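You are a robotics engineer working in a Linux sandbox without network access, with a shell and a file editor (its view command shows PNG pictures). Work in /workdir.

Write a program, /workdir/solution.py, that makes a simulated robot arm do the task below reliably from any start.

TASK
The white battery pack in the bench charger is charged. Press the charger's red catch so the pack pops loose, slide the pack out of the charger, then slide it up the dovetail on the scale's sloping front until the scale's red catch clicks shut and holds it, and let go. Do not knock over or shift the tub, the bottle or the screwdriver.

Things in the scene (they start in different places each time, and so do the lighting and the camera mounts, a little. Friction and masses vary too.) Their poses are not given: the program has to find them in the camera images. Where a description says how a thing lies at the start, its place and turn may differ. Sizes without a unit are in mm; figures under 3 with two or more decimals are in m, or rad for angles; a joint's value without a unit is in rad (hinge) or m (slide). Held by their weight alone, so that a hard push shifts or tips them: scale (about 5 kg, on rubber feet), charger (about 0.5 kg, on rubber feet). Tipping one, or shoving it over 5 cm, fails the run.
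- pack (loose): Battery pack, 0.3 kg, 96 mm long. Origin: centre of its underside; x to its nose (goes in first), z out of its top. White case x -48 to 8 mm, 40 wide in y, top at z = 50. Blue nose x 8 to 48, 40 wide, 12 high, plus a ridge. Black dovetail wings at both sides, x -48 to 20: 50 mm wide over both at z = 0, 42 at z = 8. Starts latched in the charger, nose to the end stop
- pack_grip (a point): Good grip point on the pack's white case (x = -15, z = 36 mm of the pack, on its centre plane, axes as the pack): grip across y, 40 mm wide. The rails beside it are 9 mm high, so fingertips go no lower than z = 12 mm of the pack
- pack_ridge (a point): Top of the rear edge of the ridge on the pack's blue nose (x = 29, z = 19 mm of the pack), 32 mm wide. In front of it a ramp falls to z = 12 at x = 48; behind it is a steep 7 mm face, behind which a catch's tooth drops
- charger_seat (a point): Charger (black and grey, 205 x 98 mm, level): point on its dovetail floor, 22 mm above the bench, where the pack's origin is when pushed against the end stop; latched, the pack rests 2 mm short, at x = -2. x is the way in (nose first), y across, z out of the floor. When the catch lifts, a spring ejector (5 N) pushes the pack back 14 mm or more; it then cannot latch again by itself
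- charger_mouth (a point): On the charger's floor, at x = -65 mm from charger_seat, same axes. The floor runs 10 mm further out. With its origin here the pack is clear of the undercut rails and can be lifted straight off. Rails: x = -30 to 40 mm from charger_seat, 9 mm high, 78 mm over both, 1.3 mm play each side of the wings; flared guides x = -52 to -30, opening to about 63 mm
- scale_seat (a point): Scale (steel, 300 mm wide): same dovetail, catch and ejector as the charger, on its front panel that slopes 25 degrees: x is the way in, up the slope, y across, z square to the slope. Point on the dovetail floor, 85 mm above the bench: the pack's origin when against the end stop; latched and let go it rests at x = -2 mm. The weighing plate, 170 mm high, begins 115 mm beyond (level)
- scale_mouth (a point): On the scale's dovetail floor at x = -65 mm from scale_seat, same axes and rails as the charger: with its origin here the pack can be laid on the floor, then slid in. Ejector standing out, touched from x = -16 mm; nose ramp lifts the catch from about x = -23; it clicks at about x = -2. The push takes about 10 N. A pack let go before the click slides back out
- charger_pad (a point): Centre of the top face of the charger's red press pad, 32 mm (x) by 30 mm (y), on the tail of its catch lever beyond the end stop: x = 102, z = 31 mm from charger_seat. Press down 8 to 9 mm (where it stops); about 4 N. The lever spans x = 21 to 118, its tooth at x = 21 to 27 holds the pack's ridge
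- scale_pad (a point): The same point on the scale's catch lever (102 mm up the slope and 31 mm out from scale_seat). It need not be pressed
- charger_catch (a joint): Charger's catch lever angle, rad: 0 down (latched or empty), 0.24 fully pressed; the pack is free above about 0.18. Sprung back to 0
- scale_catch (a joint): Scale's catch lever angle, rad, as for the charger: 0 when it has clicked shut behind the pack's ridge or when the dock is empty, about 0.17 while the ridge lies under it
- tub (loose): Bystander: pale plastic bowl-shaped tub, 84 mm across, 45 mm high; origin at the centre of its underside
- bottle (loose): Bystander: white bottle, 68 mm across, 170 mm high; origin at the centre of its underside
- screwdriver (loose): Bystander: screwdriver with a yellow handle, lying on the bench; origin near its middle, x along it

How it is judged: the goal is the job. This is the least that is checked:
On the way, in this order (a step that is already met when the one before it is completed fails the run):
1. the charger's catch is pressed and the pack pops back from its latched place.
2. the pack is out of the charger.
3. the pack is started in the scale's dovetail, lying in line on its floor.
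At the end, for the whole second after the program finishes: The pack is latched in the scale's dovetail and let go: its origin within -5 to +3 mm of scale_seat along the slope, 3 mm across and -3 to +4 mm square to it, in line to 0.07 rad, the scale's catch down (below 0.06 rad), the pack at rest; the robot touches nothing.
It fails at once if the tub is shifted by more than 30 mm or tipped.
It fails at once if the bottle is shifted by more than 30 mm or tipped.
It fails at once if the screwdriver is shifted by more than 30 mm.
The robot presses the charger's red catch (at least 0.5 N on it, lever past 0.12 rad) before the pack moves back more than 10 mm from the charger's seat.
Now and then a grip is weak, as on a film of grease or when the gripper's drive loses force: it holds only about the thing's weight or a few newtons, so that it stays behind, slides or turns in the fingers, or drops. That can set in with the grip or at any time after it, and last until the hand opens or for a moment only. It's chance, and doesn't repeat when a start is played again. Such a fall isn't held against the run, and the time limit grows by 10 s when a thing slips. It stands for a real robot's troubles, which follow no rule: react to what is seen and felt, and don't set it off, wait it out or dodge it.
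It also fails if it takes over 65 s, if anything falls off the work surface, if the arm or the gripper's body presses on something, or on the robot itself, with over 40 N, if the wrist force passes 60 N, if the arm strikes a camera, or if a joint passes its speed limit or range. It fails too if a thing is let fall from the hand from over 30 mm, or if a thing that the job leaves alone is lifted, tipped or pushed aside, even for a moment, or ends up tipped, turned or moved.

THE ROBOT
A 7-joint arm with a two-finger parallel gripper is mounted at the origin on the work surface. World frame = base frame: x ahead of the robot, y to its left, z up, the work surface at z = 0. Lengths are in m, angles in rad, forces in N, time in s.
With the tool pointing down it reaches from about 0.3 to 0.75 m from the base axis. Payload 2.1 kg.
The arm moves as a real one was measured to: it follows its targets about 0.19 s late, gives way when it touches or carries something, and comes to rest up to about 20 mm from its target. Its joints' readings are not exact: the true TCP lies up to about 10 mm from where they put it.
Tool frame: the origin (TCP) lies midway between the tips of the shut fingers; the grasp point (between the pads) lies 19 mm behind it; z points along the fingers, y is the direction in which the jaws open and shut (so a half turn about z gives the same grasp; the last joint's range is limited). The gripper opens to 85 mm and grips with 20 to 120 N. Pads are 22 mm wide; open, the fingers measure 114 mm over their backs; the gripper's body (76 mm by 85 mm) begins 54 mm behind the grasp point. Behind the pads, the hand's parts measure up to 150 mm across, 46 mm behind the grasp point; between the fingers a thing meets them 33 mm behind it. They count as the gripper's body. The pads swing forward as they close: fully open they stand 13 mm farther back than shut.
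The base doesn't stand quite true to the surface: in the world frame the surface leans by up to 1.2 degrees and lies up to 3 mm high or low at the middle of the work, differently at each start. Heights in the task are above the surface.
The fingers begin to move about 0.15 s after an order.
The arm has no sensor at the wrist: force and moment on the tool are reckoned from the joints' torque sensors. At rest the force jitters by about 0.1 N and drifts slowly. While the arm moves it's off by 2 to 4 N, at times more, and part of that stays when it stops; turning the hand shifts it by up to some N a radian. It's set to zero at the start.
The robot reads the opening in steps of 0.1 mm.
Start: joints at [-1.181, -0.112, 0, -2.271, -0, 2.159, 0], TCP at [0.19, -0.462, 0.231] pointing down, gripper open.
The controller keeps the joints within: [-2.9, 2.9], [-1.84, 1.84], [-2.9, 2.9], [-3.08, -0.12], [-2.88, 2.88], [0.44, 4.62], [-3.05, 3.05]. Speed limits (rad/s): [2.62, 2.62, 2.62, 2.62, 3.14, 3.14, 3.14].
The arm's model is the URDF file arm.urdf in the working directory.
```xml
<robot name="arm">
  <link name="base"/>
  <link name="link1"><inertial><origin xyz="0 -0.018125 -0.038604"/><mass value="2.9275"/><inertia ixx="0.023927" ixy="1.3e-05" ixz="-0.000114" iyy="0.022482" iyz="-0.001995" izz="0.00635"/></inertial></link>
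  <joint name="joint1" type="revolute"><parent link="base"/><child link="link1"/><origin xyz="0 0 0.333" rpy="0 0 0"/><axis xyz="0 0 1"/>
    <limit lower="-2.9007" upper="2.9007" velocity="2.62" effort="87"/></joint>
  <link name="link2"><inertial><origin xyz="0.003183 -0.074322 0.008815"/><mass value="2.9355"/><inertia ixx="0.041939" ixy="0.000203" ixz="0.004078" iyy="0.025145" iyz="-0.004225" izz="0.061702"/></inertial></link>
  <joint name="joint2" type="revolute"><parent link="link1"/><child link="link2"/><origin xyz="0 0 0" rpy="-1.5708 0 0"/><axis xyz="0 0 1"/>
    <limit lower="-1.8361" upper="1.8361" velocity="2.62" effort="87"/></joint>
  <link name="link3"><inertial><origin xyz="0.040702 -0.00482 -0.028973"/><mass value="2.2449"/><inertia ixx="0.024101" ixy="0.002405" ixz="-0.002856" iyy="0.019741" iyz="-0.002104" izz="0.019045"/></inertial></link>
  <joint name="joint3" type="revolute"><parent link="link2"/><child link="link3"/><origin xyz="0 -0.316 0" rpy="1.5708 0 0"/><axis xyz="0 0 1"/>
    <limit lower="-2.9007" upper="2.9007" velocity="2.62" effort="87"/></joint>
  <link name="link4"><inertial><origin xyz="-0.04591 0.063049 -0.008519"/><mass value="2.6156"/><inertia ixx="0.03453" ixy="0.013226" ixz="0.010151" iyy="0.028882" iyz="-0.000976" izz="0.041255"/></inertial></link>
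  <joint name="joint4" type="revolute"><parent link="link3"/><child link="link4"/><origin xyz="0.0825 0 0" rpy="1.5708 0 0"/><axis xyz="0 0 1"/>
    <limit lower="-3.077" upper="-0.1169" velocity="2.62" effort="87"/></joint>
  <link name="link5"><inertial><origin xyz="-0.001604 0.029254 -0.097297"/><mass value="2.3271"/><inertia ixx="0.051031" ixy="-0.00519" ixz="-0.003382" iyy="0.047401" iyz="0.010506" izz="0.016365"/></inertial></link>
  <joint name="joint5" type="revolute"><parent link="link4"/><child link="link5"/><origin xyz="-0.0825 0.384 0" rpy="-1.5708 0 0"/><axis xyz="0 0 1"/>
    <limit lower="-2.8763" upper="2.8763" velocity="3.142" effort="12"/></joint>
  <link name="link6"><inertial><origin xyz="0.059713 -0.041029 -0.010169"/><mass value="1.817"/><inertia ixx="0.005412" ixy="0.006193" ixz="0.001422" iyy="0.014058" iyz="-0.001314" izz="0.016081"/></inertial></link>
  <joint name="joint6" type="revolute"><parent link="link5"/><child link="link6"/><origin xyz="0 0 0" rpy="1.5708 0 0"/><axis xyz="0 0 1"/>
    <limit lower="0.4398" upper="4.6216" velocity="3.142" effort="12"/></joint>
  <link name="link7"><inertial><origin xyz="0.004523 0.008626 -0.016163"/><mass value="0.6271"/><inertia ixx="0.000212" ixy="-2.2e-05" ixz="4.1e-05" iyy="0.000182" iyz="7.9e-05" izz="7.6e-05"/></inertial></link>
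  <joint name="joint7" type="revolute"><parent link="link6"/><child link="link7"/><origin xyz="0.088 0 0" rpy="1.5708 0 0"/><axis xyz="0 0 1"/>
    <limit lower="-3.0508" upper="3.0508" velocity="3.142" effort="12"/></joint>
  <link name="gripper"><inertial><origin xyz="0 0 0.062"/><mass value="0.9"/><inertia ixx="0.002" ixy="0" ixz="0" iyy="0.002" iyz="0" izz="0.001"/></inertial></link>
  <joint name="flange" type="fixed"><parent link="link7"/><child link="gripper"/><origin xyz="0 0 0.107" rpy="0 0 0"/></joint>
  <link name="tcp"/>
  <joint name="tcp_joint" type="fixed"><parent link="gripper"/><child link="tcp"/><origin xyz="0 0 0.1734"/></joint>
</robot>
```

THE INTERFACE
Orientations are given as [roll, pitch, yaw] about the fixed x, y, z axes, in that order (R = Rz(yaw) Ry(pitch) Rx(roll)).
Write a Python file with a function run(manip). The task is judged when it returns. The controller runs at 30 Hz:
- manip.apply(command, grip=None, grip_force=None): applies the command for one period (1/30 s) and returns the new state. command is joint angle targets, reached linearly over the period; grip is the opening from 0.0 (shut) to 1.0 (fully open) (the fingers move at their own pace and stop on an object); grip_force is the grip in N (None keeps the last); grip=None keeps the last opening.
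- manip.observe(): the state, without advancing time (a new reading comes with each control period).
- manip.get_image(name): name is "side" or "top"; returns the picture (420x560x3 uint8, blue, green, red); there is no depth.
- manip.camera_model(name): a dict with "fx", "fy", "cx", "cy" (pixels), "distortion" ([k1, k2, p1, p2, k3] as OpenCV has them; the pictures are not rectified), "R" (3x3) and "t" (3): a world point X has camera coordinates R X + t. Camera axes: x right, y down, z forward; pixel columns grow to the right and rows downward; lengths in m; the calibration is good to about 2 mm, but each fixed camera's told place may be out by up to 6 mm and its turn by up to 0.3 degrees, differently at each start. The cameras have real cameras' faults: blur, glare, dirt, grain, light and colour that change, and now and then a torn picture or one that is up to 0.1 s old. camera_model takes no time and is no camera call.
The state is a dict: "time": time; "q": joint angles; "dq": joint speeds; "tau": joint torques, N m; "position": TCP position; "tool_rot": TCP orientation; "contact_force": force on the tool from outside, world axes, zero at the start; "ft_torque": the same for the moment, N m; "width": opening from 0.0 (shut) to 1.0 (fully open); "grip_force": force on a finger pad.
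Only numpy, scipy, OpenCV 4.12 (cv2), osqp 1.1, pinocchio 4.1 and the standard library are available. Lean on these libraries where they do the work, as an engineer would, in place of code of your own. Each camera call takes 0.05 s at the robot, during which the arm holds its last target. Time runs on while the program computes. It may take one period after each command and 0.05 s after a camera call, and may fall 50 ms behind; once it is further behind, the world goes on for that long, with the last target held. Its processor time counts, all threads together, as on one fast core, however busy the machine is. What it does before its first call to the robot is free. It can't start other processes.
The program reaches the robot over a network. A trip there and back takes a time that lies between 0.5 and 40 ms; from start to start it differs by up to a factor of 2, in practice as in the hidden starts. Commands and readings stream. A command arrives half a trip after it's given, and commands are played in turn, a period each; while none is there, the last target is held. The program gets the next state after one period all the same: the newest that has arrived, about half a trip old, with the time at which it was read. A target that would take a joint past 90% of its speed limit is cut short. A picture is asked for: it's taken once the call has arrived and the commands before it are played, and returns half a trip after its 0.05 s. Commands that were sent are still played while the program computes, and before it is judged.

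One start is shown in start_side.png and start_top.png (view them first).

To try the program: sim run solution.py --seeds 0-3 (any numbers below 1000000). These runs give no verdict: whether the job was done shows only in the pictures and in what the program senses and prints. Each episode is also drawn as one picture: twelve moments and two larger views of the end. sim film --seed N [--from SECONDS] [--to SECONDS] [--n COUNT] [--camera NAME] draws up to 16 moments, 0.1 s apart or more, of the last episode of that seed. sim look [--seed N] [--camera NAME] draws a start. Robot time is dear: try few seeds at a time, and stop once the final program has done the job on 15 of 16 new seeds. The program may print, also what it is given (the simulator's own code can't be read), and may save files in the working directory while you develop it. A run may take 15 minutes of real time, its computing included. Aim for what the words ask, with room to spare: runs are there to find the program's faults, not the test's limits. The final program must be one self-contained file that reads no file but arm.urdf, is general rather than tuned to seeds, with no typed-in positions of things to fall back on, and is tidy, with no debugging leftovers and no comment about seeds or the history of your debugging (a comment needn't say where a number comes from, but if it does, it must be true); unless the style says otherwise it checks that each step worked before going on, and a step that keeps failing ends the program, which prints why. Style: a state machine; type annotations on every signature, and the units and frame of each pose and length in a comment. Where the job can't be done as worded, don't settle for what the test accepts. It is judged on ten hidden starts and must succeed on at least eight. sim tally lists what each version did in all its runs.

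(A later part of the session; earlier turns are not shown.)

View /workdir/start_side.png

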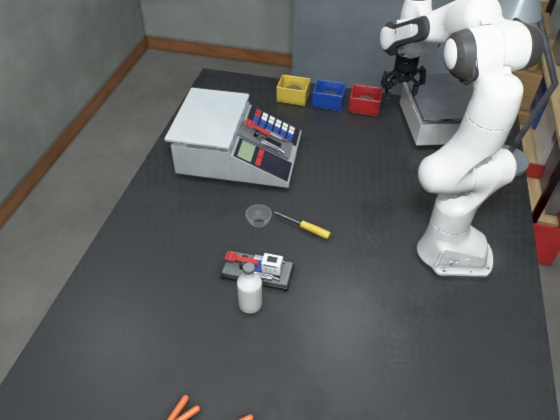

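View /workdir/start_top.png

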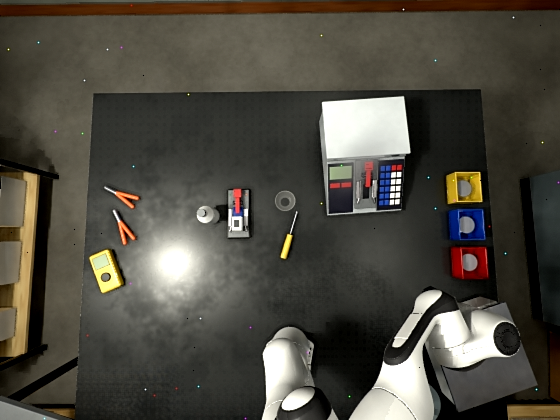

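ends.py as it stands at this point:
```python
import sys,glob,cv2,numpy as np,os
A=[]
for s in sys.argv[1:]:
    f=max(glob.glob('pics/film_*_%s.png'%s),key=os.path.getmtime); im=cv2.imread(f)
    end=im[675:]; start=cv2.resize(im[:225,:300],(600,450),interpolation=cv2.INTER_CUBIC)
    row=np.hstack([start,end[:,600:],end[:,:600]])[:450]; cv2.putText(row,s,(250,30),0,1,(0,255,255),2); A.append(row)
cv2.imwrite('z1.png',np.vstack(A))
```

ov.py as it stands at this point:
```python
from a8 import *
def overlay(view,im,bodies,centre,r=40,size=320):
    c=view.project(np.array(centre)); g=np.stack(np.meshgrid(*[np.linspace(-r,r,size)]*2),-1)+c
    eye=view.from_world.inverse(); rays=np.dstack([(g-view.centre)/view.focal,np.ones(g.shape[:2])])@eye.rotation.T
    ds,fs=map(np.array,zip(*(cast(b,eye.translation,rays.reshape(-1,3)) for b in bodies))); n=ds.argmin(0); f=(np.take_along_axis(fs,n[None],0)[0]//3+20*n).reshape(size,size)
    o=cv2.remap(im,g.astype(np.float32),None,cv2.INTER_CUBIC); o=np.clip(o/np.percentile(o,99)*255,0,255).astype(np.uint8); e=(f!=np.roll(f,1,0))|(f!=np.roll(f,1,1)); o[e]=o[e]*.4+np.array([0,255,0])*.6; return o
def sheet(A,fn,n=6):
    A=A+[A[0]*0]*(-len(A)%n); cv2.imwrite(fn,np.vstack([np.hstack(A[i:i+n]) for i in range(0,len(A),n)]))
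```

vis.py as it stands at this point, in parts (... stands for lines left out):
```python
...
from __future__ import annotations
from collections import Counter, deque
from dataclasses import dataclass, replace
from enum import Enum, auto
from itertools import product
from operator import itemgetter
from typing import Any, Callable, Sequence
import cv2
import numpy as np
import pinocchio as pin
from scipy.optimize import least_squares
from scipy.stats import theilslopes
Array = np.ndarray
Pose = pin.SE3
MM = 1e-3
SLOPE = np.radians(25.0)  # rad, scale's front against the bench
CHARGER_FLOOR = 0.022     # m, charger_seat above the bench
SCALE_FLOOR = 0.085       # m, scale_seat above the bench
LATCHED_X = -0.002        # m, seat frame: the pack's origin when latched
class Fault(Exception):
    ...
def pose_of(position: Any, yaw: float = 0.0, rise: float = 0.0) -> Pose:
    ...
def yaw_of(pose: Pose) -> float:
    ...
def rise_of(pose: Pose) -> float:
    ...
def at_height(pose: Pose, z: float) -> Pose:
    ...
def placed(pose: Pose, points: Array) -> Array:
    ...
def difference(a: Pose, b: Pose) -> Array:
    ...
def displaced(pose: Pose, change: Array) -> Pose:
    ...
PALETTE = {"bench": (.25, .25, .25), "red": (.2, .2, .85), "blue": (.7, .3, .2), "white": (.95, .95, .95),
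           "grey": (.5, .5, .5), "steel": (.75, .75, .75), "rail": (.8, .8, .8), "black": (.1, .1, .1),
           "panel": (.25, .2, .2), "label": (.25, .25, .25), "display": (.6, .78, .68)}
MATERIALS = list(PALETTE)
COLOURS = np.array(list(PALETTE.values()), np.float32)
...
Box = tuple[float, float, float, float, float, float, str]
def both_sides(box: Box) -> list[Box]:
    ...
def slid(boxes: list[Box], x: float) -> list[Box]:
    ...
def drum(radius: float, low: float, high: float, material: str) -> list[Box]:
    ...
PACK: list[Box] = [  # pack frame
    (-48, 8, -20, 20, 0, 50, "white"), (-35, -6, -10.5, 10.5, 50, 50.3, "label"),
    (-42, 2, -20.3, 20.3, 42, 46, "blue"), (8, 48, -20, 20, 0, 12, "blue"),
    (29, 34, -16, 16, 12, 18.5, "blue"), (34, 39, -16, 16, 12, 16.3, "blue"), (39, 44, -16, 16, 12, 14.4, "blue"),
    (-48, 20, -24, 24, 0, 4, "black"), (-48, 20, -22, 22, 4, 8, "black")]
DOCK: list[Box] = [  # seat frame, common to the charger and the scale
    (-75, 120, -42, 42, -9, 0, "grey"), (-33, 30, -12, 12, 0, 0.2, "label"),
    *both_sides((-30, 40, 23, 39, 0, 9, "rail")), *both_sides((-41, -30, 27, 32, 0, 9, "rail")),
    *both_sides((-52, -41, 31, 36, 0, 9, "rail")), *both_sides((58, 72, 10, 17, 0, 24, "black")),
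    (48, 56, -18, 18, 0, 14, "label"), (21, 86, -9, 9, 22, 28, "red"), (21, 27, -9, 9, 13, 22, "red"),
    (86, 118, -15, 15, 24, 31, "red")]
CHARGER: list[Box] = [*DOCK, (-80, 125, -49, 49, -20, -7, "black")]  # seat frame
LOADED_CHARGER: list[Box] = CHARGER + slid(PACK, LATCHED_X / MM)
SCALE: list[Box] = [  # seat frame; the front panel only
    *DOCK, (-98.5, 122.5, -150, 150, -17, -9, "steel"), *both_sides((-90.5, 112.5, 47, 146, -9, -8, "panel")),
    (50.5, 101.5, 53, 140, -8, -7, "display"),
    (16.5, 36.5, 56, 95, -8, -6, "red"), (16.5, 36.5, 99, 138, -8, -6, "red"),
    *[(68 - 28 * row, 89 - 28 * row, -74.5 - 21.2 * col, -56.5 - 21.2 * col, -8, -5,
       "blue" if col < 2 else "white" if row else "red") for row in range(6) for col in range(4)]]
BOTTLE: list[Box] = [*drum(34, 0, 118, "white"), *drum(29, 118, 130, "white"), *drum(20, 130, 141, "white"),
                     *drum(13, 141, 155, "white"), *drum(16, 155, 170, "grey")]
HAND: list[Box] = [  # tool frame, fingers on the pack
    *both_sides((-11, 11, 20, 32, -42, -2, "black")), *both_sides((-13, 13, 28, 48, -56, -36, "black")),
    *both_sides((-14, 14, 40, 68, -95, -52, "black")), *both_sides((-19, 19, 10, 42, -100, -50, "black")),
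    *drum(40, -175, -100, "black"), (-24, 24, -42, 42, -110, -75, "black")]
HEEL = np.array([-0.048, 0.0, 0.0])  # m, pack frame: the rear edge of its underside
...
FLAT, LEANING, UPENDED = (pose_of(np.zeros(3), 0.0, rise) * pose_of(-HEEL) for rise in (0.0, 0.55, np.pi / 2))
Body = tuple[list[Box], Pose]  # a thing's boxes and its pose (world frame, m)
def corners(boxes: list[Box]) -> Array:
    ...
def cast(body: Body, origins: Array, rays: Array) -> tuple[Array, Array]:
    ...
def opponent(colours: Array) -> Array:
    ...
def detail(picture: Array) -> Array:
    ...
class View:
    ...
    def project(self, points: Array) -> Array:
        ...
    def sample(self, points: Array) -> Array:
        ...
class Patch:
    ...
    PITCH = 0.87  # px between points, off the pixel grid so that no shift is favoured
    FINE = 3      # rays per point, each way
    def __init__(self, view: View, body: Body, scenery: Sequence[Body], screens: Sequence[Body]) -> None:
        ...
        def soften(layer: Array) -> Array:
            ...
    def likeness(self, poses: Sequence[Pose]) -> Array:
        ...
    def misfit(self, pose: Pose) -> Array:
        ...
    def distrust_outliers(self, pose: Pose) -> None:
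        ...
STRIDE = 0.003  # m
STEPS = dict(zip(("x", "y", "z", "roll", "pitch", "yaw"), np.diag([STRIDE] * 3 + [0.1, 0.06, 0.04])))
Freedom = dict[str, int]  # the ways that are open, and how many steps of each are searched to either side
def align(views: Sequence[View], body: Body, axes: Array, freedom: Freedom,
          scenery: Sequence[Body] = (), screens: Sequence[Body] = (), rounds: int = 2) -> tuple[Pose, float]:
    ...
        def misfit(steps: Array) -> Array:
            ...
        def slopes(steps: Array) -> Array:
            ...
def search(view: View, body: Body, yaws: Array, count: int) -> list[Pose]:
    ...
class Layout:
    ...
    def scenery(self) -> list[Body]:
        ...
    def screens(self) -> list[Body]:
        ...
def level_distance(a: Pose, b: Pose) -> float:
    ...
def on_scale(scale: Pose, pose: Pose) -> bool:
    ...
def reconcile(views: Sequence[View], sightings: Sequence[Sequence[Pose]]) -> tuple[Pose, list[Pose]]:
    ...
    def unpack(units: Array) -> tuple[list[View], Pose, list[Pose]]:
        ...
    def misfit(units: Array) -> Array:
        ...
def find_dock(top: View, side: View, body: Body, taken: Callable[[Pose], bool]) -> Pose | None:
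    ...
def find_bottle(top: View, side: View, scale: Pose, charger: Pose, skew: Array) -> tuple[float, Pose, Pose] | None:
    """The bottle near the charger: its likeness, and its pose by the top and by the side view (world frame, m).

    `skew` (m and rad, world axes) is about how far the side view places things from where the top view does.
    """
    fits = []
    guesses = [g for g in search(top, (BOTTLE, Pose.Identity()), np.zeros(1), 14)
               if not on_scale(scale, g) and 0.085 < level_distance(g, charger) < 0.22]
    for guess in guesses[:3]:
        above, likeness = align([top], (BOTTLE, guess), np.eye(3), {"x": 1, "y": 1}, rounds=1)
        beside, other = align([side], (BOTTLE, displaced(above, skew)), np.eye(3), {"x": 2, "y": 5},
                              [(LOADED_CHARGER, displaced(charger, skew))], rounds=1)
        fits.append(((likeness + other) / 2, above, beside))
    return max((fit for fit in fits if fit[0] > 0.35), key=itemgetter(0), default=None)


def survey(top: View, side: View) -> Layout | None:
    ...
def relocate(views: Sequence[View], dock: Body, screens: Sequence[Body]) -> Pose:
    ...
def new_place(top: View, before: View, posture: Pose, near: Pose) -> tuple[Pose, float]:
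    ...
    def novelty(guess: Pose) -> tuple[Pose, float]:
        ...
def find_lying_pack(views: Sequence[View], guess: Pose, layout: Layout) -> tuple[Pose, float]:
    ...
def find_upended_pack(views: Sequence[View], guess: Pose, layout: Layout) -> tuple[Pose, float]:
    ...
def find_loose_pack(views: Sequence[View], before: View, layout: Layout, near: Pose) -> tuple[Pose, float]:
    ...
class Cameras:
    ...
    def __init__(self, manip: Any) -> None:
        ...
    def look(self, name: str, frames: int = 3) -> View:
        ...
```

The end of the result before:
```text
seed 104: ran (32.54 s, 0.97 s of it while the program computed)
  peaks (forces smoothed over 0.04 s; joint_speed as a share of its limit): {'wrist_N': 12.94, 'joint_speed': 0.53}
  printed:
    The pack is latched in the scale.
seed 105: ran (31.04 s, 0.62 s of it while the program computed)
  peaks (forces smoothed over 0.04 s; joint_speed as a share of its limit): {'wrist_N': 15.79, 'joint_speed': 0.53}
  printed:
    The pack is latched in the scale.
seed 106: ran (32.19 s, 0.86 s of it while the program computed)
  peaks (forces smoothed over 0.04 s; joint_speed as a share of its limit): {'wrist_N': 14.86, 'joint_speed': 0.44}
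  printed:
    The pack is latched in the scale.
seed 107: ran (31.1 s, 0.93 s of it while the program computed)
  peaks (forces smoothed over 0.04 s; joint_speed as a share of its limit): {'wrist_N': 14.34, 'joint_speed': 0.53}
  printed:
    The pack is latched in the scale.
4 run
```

```bash
cd /workdir; sim run solution.py --seeds 108-111 | grep -v drawn
```

```text
seed 108: ran (31.83 s, 1.05 s of it while the program computed)
  peaks (forces smoothed over 0.04 s; joint_speed as a share of its limit): {'wrist_N': 15.72, 'joint_speed': 0.5}
  printed:
    The pack is latched in the scale.
seed 109: ran (32.45 s, 1.02 s of it while the program computed)
  peaks (forces smoothed over 0.04 s; joint_speed as a share of its limit): {'wrist_N': 14.84, 'joint_speed': 0.44}
  printed:
    The pack is latched in the scale.
seed 110: ran (34.98 s, 2.42 s of it while the program computed)
  peaks (forces smoothed over 0.04 s; joint_speed as a share of its limit): {'wrist_N': 15.4, 'joint_speed': 0.42}
  printed:
    The pack is latched in the scale.
seed 111: ran (8.97 s, 0.66 s of it while the program computed)
  peaks (forces smoothed over 0.04 s; joint_speed as a share of its limit): {'wrist_N': 9.95, 'joint_speed': 0.52}
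  printed:
    Stopped: the pack lies too close to the bottle for the hand
4 run
```

```bash
cd /workdir; sim look --seed 111; python3 ends.py 104 105 106 107; cp z1.png z2.png; python3 ends.py 108 109 110 111; cat cap.py; cat a13.py
```

View /workdir/z1.png

View /workdir/z2.png

```text
picture: /workdir/pics/look_3.png
import numpy as np, pickle, time, os
def run(manip):
    d={}
    for n in ('side','top'):
        d[n+'_m']=manip.camera_model(n)
        d[n]=[]
    s=manip.observe(); d['s']=s
    for i in range(5):
        for n in ('side','top'):
            d[n].append(manip.get_image(n))
    k=len(os.listdir('data'))
    pickle.dump(d,open('data/c%.3f.pkl'%time.time(),'wb'))
    print(s, manip.observe()['time']); print(d['side_m'],d['top_m'])
from ov import *
import io,contextlib
S=[(f[-7:-4],{n:d[n][:3] for n in('top','side')},{n:d[n+'_m'] for n in('top','side')}) for f in sorted(glob.glob('data/c*.pkl')) for d in [pickle.load(open(f,'rb'))]]
for f in sorted(glob.glob('logs/*.pkl'))[int(sys.argv[1]):]:
    d=lg.load(f); S.append((f[5:-4],{n:[i[2] for i in d['I'] if i[1]==n][:3] for n in('top','side')},d['cm']))
def one(s):
    o=io.StringIO()
    with contextlib.redirect_stdout(o):
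        t=time.process_time(); L=survey(*[mk(s[1][n],s[2][n]) for n in('top','side')])
        print(s[0],'t %.1f'%(time.process_time()-t),*([L.scale.translation*1e3,np.degrees([yaw_of(L.charger),yaw_of(L.scale)]),L.bottle and L.charger.actInv(L.bottle.translation)[:2]*1e3,L.bottle_sure] if L else ['FAIL']),end='')
    return o.getvalue()
from multiprocessing import Pool
print('\n'.join(Pool(4).map(one,S)))
```

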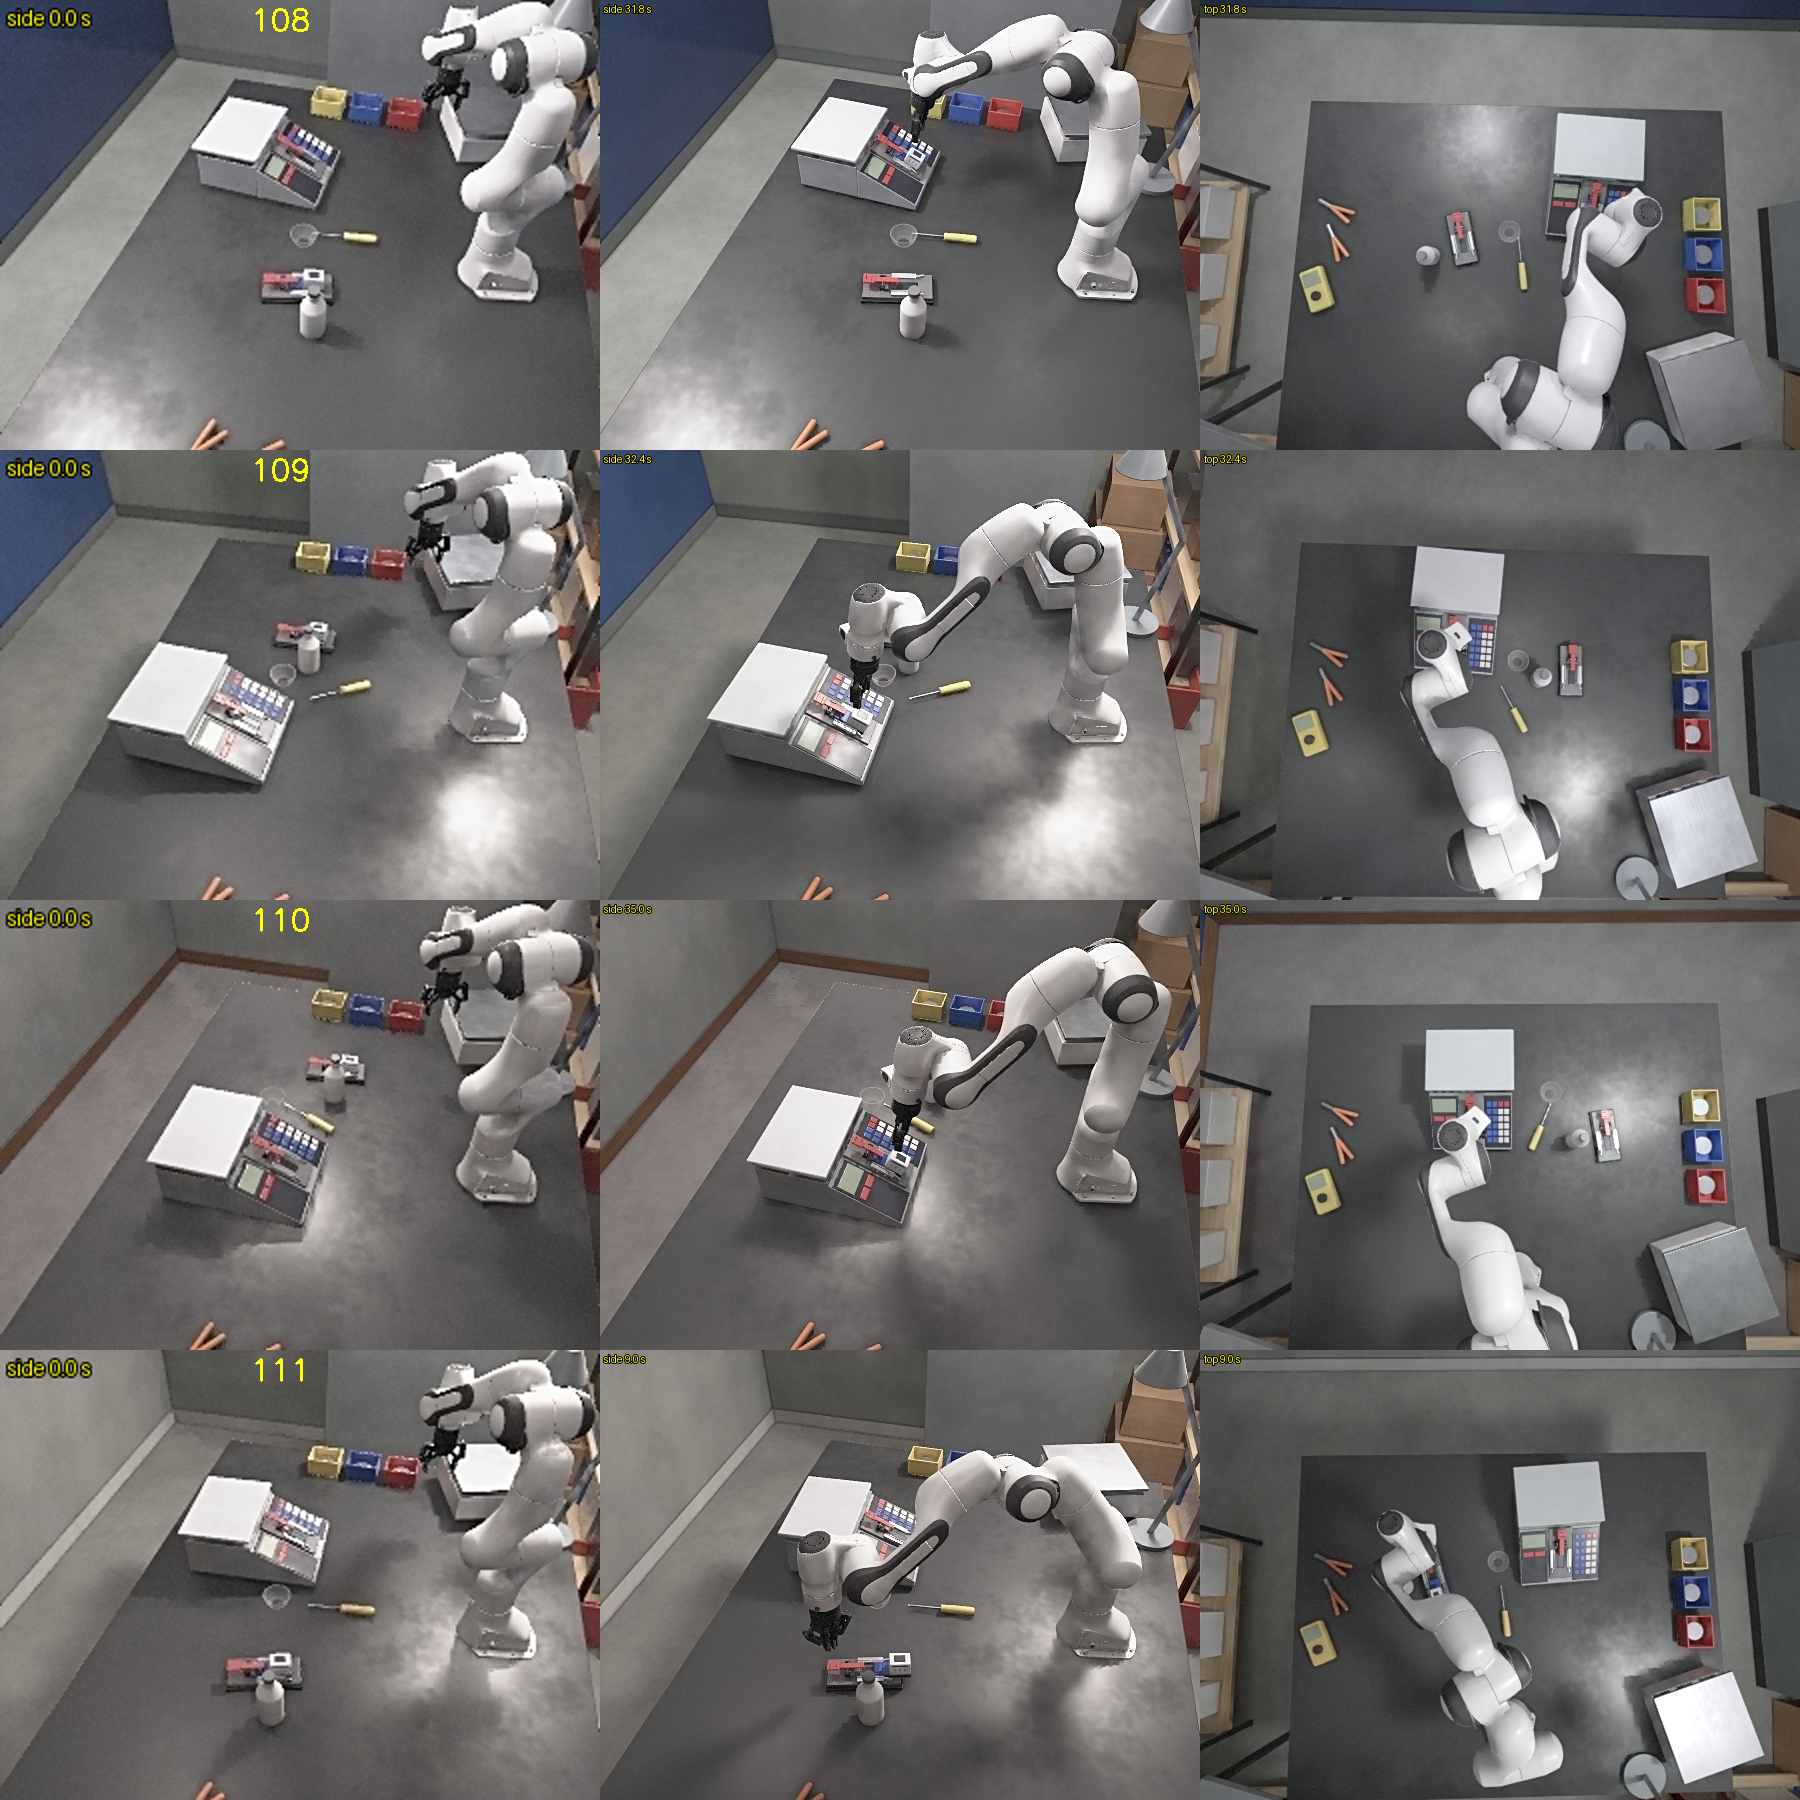

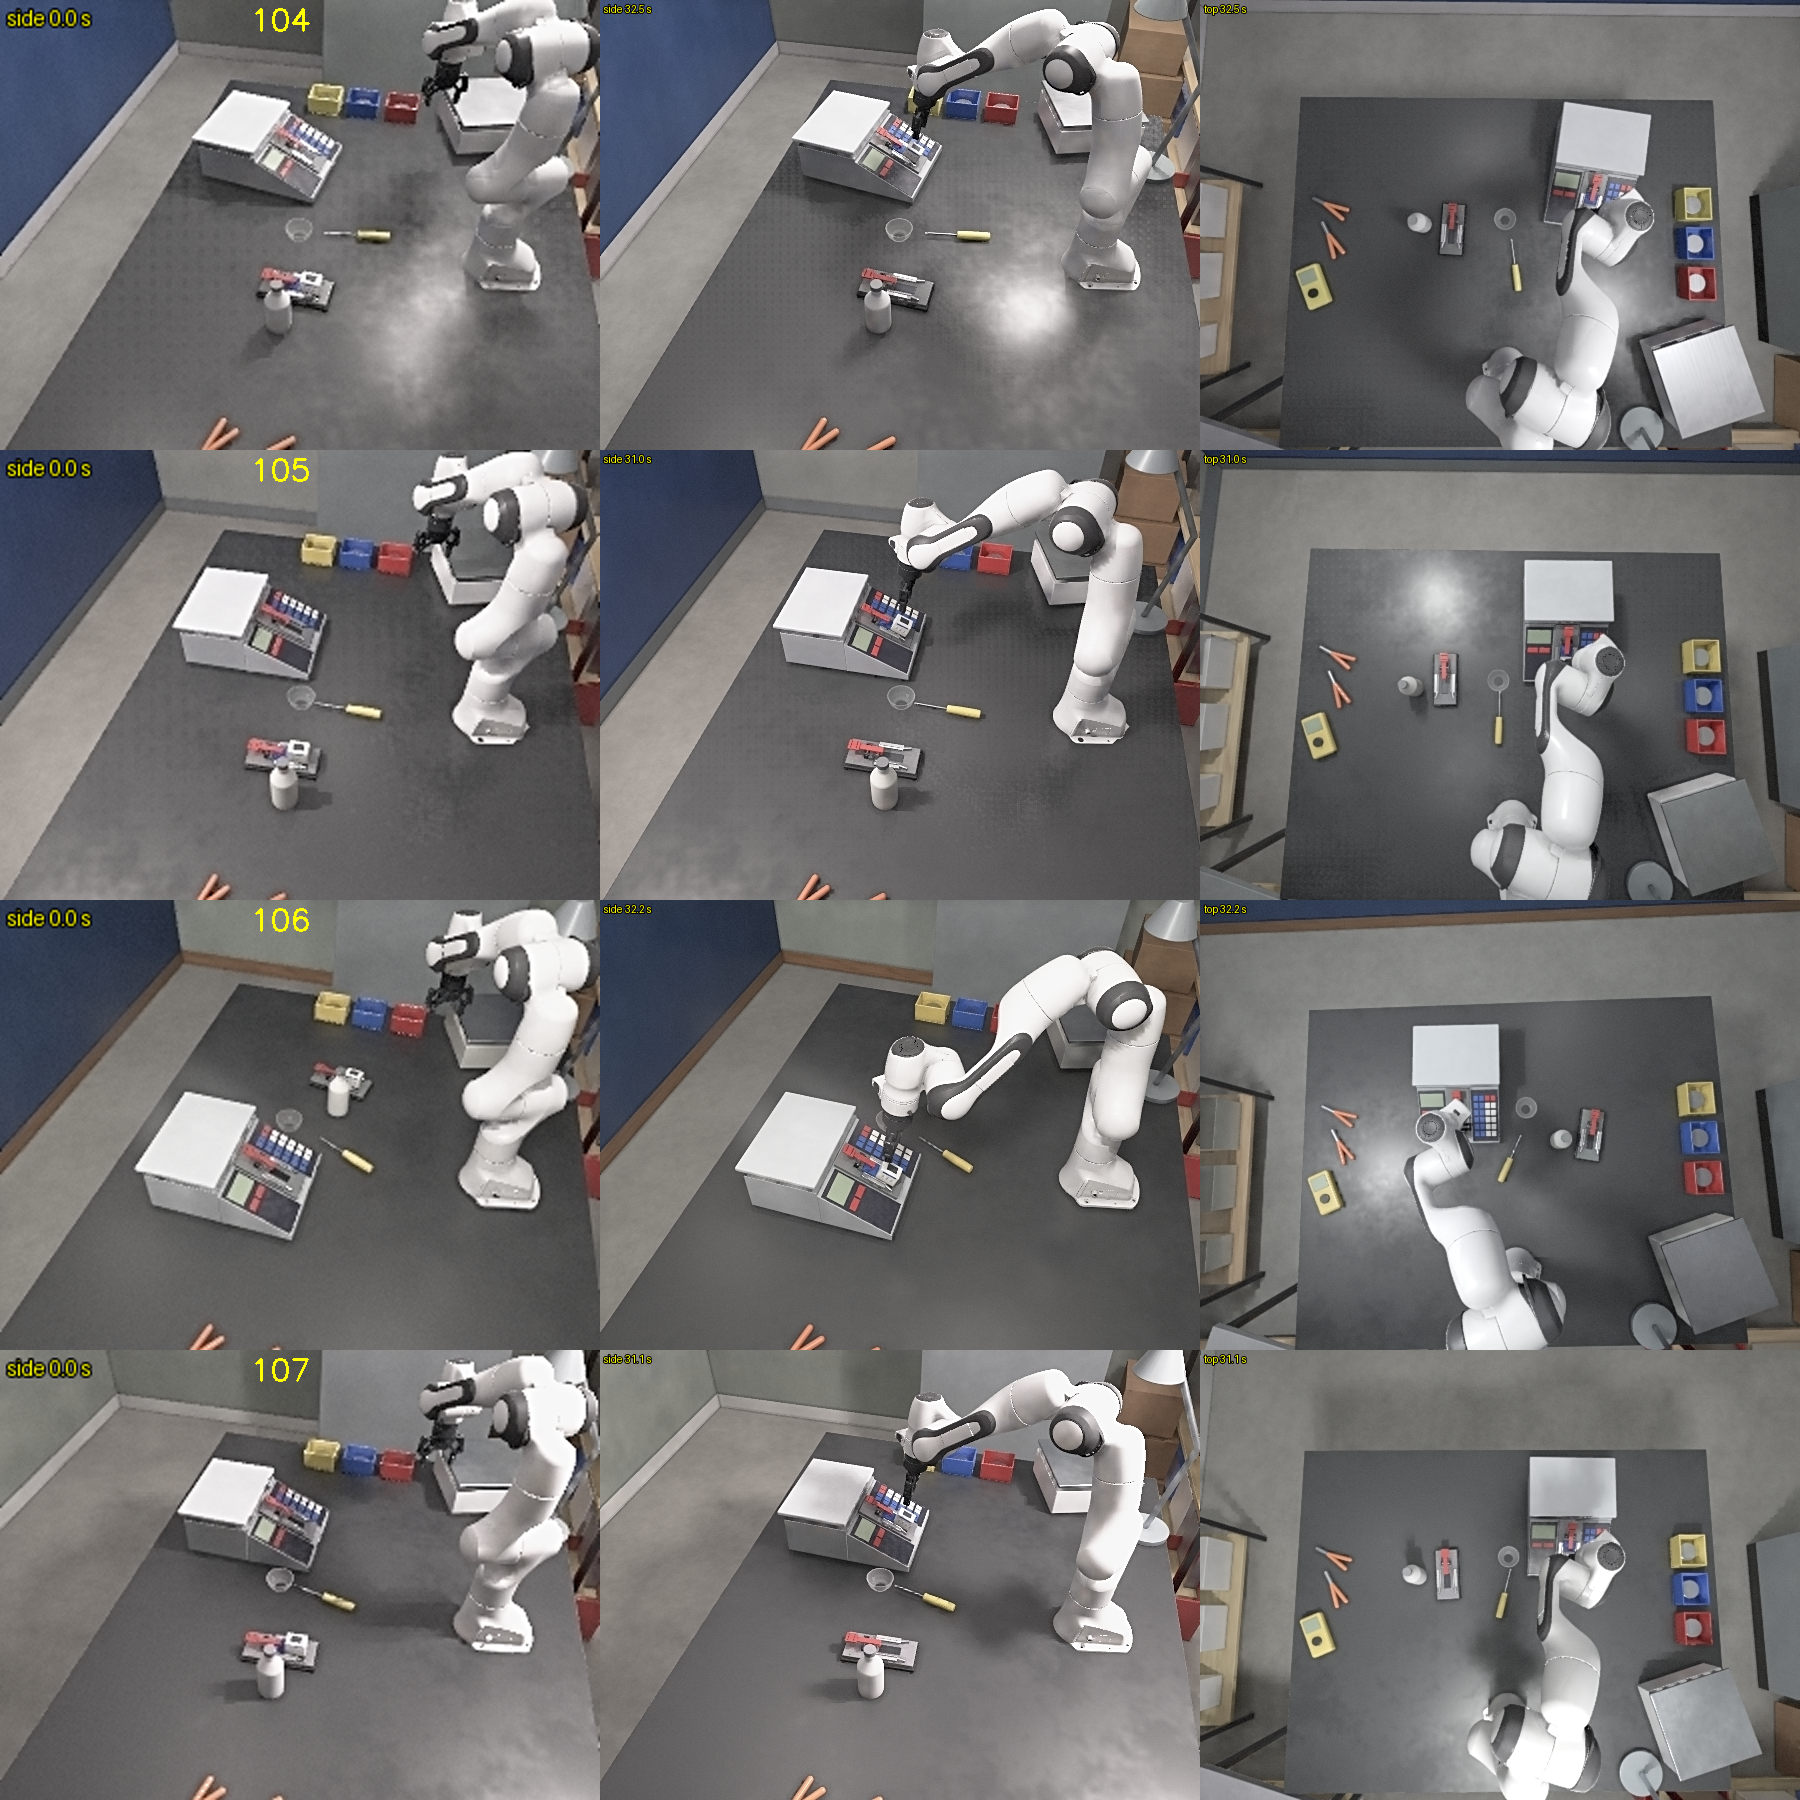

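```bash
cd /workdir; sim run cap.py --seeds 111 >/dev/null; cat > a19.py <<'E'
from ov import *
import vis
f=sorted(glob.glob('data/c*.pkl'))[-1]; d=pickle.load(open(f,'rb'))
V=[mk(d[n][:3],d[n+'_m']) for n in('top','side')]
al=vis.align
def a(v,b,*x,**k):
    p,l=al(v,b,*x,**k)
    if b[0] is vis.BOTTLE: print('bottle',b[1].translation*1e3,p.translation*1e3,round(l,2))
    return p,l
vis.align=a
L=vis.survey(*V); print(L.charger.translation,L.charger.actInv(L.bottle.translation),L.bottle_sure)
sheet([overlay(v,np.median(d[n][:3],0).astype(np.float32),[(BOTTLE,L.bottle),(LOADED_CHARGER,L.charger)],L.bottle.translation+[0,0,.05],60,600) for v,n in zip(V,('top','side'))],'z1.png',2)
E
python3 a19.py
```

View /workdir/z1.png

```text
bottle [506. 376.   0.] [508.5 378.1   0. ] 0.47
bottle [519.7 381.7   0. ] [526.5 396.1   0. ] 0.25
[0.5 0.3 0. ] [-0.   0.1 -0. ] False
```

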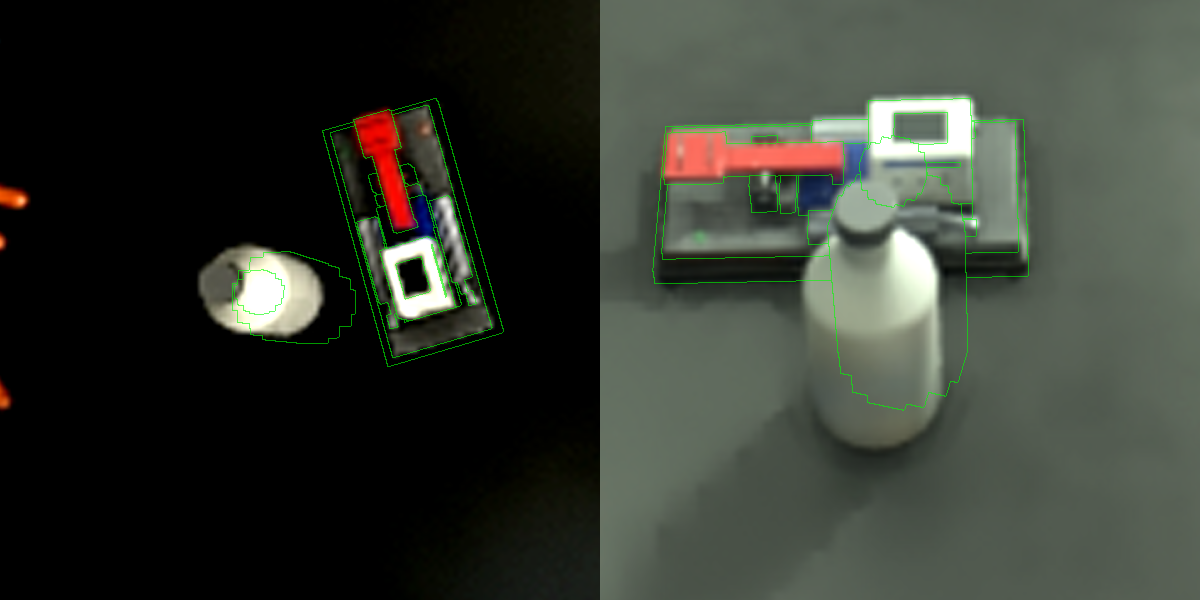

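```bash
cd /workdir; cp vis.py vis_old.py; python3 - <<'E'
s=open('vis.py').read()
a='''align([top], (BOTTLE, guess), np.eye(3), {"x": 1, "y": 1}, rounds=1)'''
assert a in s
s=s.replace(a,'''align([top], (BOTTLE, guess), np.eye(3), {"x": 7, "y": 12})''')
open('vis.py','w').write(s)
E
cat > a20.py <<'E'
from ov import *
import vis,vis_old
S=[(f[-7:-4],{n:d[n][:3] for n in('top','side')},{n:d[n+'_m'] for n in('top','side')}) for f in sorted(glob.glob('data/c*.pkl')) for d in [pickle.load(open(f,'rb'))]]
seen=set()
for f in sorted(glob.glob('logs/*.pkl'))[::-1]:
    k=f.split('_')[1]
    if k in seen: continue
    seen.add(k); d=lg.load(f); S.append((f[5:-4],{n:[i[2] for i in d['I'] if i[1]==n][:3] for n in('top','side')},d['cm']))
def one(s):
    o=[s[0]]
    for m in (vis_old,vis):
        fb=m.find_bottle; r=[]
        m.find_bottle=lambda *a:(r.append(fb(*a)),r[0])[1]
        V=[mk(s[1][n],s[2][n]) for n in('top','side')]; t=time.process_time(); L=m.survey(*V); m.find_bottle=fb
        o+=['FAIL'] if L is None else ['%.1fs'%(time.process_time()-t),L.bottle and L.charger.actInv(L.bottle.translation)[:2]*1e3,r[0] and round(r[0][0],2)]
    return o,overlay(V[0],np.median(s[1]['top'],0).astype(np.float32),[(BOTTLE,L.bottle or L.charger)],(L.bottle or L.charger).translation+[0,0,.05],28,190)
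from multiprocessing import Pool
R=Pool(4).map(one,S)
for r in R: print(*r[0])
sheet([r[1] for r in R],'z1.png',10)
E
export OMP_NUM_THREADS=1 OPENBLAS_NUM_THREADS=1; python3 a20.py
```

View /workdir/z1.png

```text
854 1.3s [-31.5 124.8] 0.59 1.4s [-31.3 124.9] 0.58
142 1.2s [ 31.7 123.2] 0.77 1.2s [ 31.6 121.7] 0.78
805 1.2s [ 16.2 128.3] 0.74 1.2s [ 16.6 127.3] 0.77
210 1.2s [ 28.1 120.3] 0.54 1.0s [ 31.3 127.5] 0.63
395 1.0s [ 21.7 120. ] 0.63 1.0s [ 21.7 120. ] 0.64
097 1.0s [ 42.5 129.1] 0.83 1.1s [ 45.1 128.7] 0.86
357 1.2s [ 47.  123.8] 0.59 1.2s [ 47.4 125.4] 0.62
385 1.2s [  4.6 122.8] 0.71 1.3s [  4.6 122.8] 0.71
903 1.2s [-13.8 123.2] 0.65 1.3s [-13.6 125.1] 0.67
637 2.3s [ 35.1 138.3] 0.7 2.2s [ 35.5 133.4] 0.78
668 1.2s [ 27. 123.] 0.56 1.2s [ 29.6 127.1] 0.63
701 1.9s [ -8.7 112.9] 0.65 1.4s [ -9.3 115.9] 0.68
702 1.1s [-11.2 122.6] 0.51 1.0s [-11.  121.7] 0.52
850 0.9s [  2.1 131.1] 0.81 0.9s [  2.7 129.7] 0.83
304 0.9s [ 29.  125.8] 0.56 1.0s [ 28.7 124. ] 0.57
614 1.2s [  7.8 119.2] 0.65 1.2s [  7.8 119.5] 0.65
608 1.2s [-11.5  95.5] 0.36 1.2s [ -0.1 117.7] 0.66
065524_952 1.3s [ 36.4 121.8] 0.59 1.4s [ 38.4 123.8] 0.61
065524_381 1.2s [-23.1 127.4] 0.53 1.3s [-22.3 130.5] 0.54
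065523_999 1.3s [-30.1 125.9] 0.49 1.1s [-30.7 127. ] 0.5
065523_859 0.9s [ 10.7 113.5] 0.63 1.0s [ 11.1 115.7] 0.65
064844_505 0.9s [ 35.  113.1] 0.57 1.0s [ 35.5 116.6] 0.6
064554_87 1.1s [-29.6 126.5] 0.76 1.2s [-29.6 126.1] 0.76
064554_590 1.2s [ -2.7 122.8] 0.76 1.3s [ -2.8 121. ] 0.77
064554_307 1.0s [  5.7 116.8] 0.59 1.1s [  5.7 118.5] 0.59
063615_993 0.9s [-18.1 127. ] 0.74 1.0s [-17.9 127.1] 0.74
063615_536 1.8s [-10.8 127.5] 0.48 1.9s [-14.5 158.1] 0.41
063615_219 1.0s [ 16.5 124.8] 0.59 1.0s [ 16.1 124.9] 0.59
063354_757 2.0s [ 39.3 129.7] 0.79 1.7s [ 39.3 129.3] 0.79
063353_725 1.0s [ 47.4 124.8] 0.59 1.1s [ 47.5 126.5] 0.62
063216_586 1.2s [ 26.5 131.5] 0.64 1.3s [ 26.6 131.2] 0.64
063215_526 1.0s [-13.9 123. ] 0.65 1.0s [-13.8 125.1] 0.67
063215_508 1.7s [ 34.9 138.1] 0.71 1.9s [ 35.5 133.7] 0.79
063215_298 1.2s [ 31.7 123.2] 0.77 1.0s [ 31.6 121.7] 0.78
062902_709 0.9s [-11.2 122.7] 0.51 1.0s [-11.  121.6] 0.52
062902_679 2.7s [ -9.  113.6] 0.64 2.6s [ -9.5 116.3] 0.68
062902_122 1.5s [  7.8 119.2] 0.64 1.0s [  7.8 119.5] 0.65
061911_115 0.9s [ 28.7 126.1] 0.53 1.1s [ 28.7 124.4] 0.55
061826_569 1.0s [  2.2 131.1] 0.82 0.9s [  2.7 129.7] 0.83
061735_771 1.1s [ 26.7 122.9] 0.56 1.2s [ 29.3 127.1] 0.64
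061735_615 1.1s [  4.6 122.8] 0.7 1.1s [  4.6 122.7] 0.71
061557_88 0.9s [ 42.5 129.1] 0.83 1.1s [ 45.  128.8] 0.86
060456_60 1.2s [ 46.8 124.1] 0.6 1.2s [ 47.1 125.5] 0.62
060411_906 1.3s [ 31.2 126.1] 0.64 1.1s [ 31.3 126.8] 0.63
060411_858 1.0s [ 16.2 128.3] 0.75 1.1s [ 16.6 127.3] 0.78
060411_649 1.9s [ 21.8 120. ] 0.63 1.4s [ 21.8 120. ] 0.64
```

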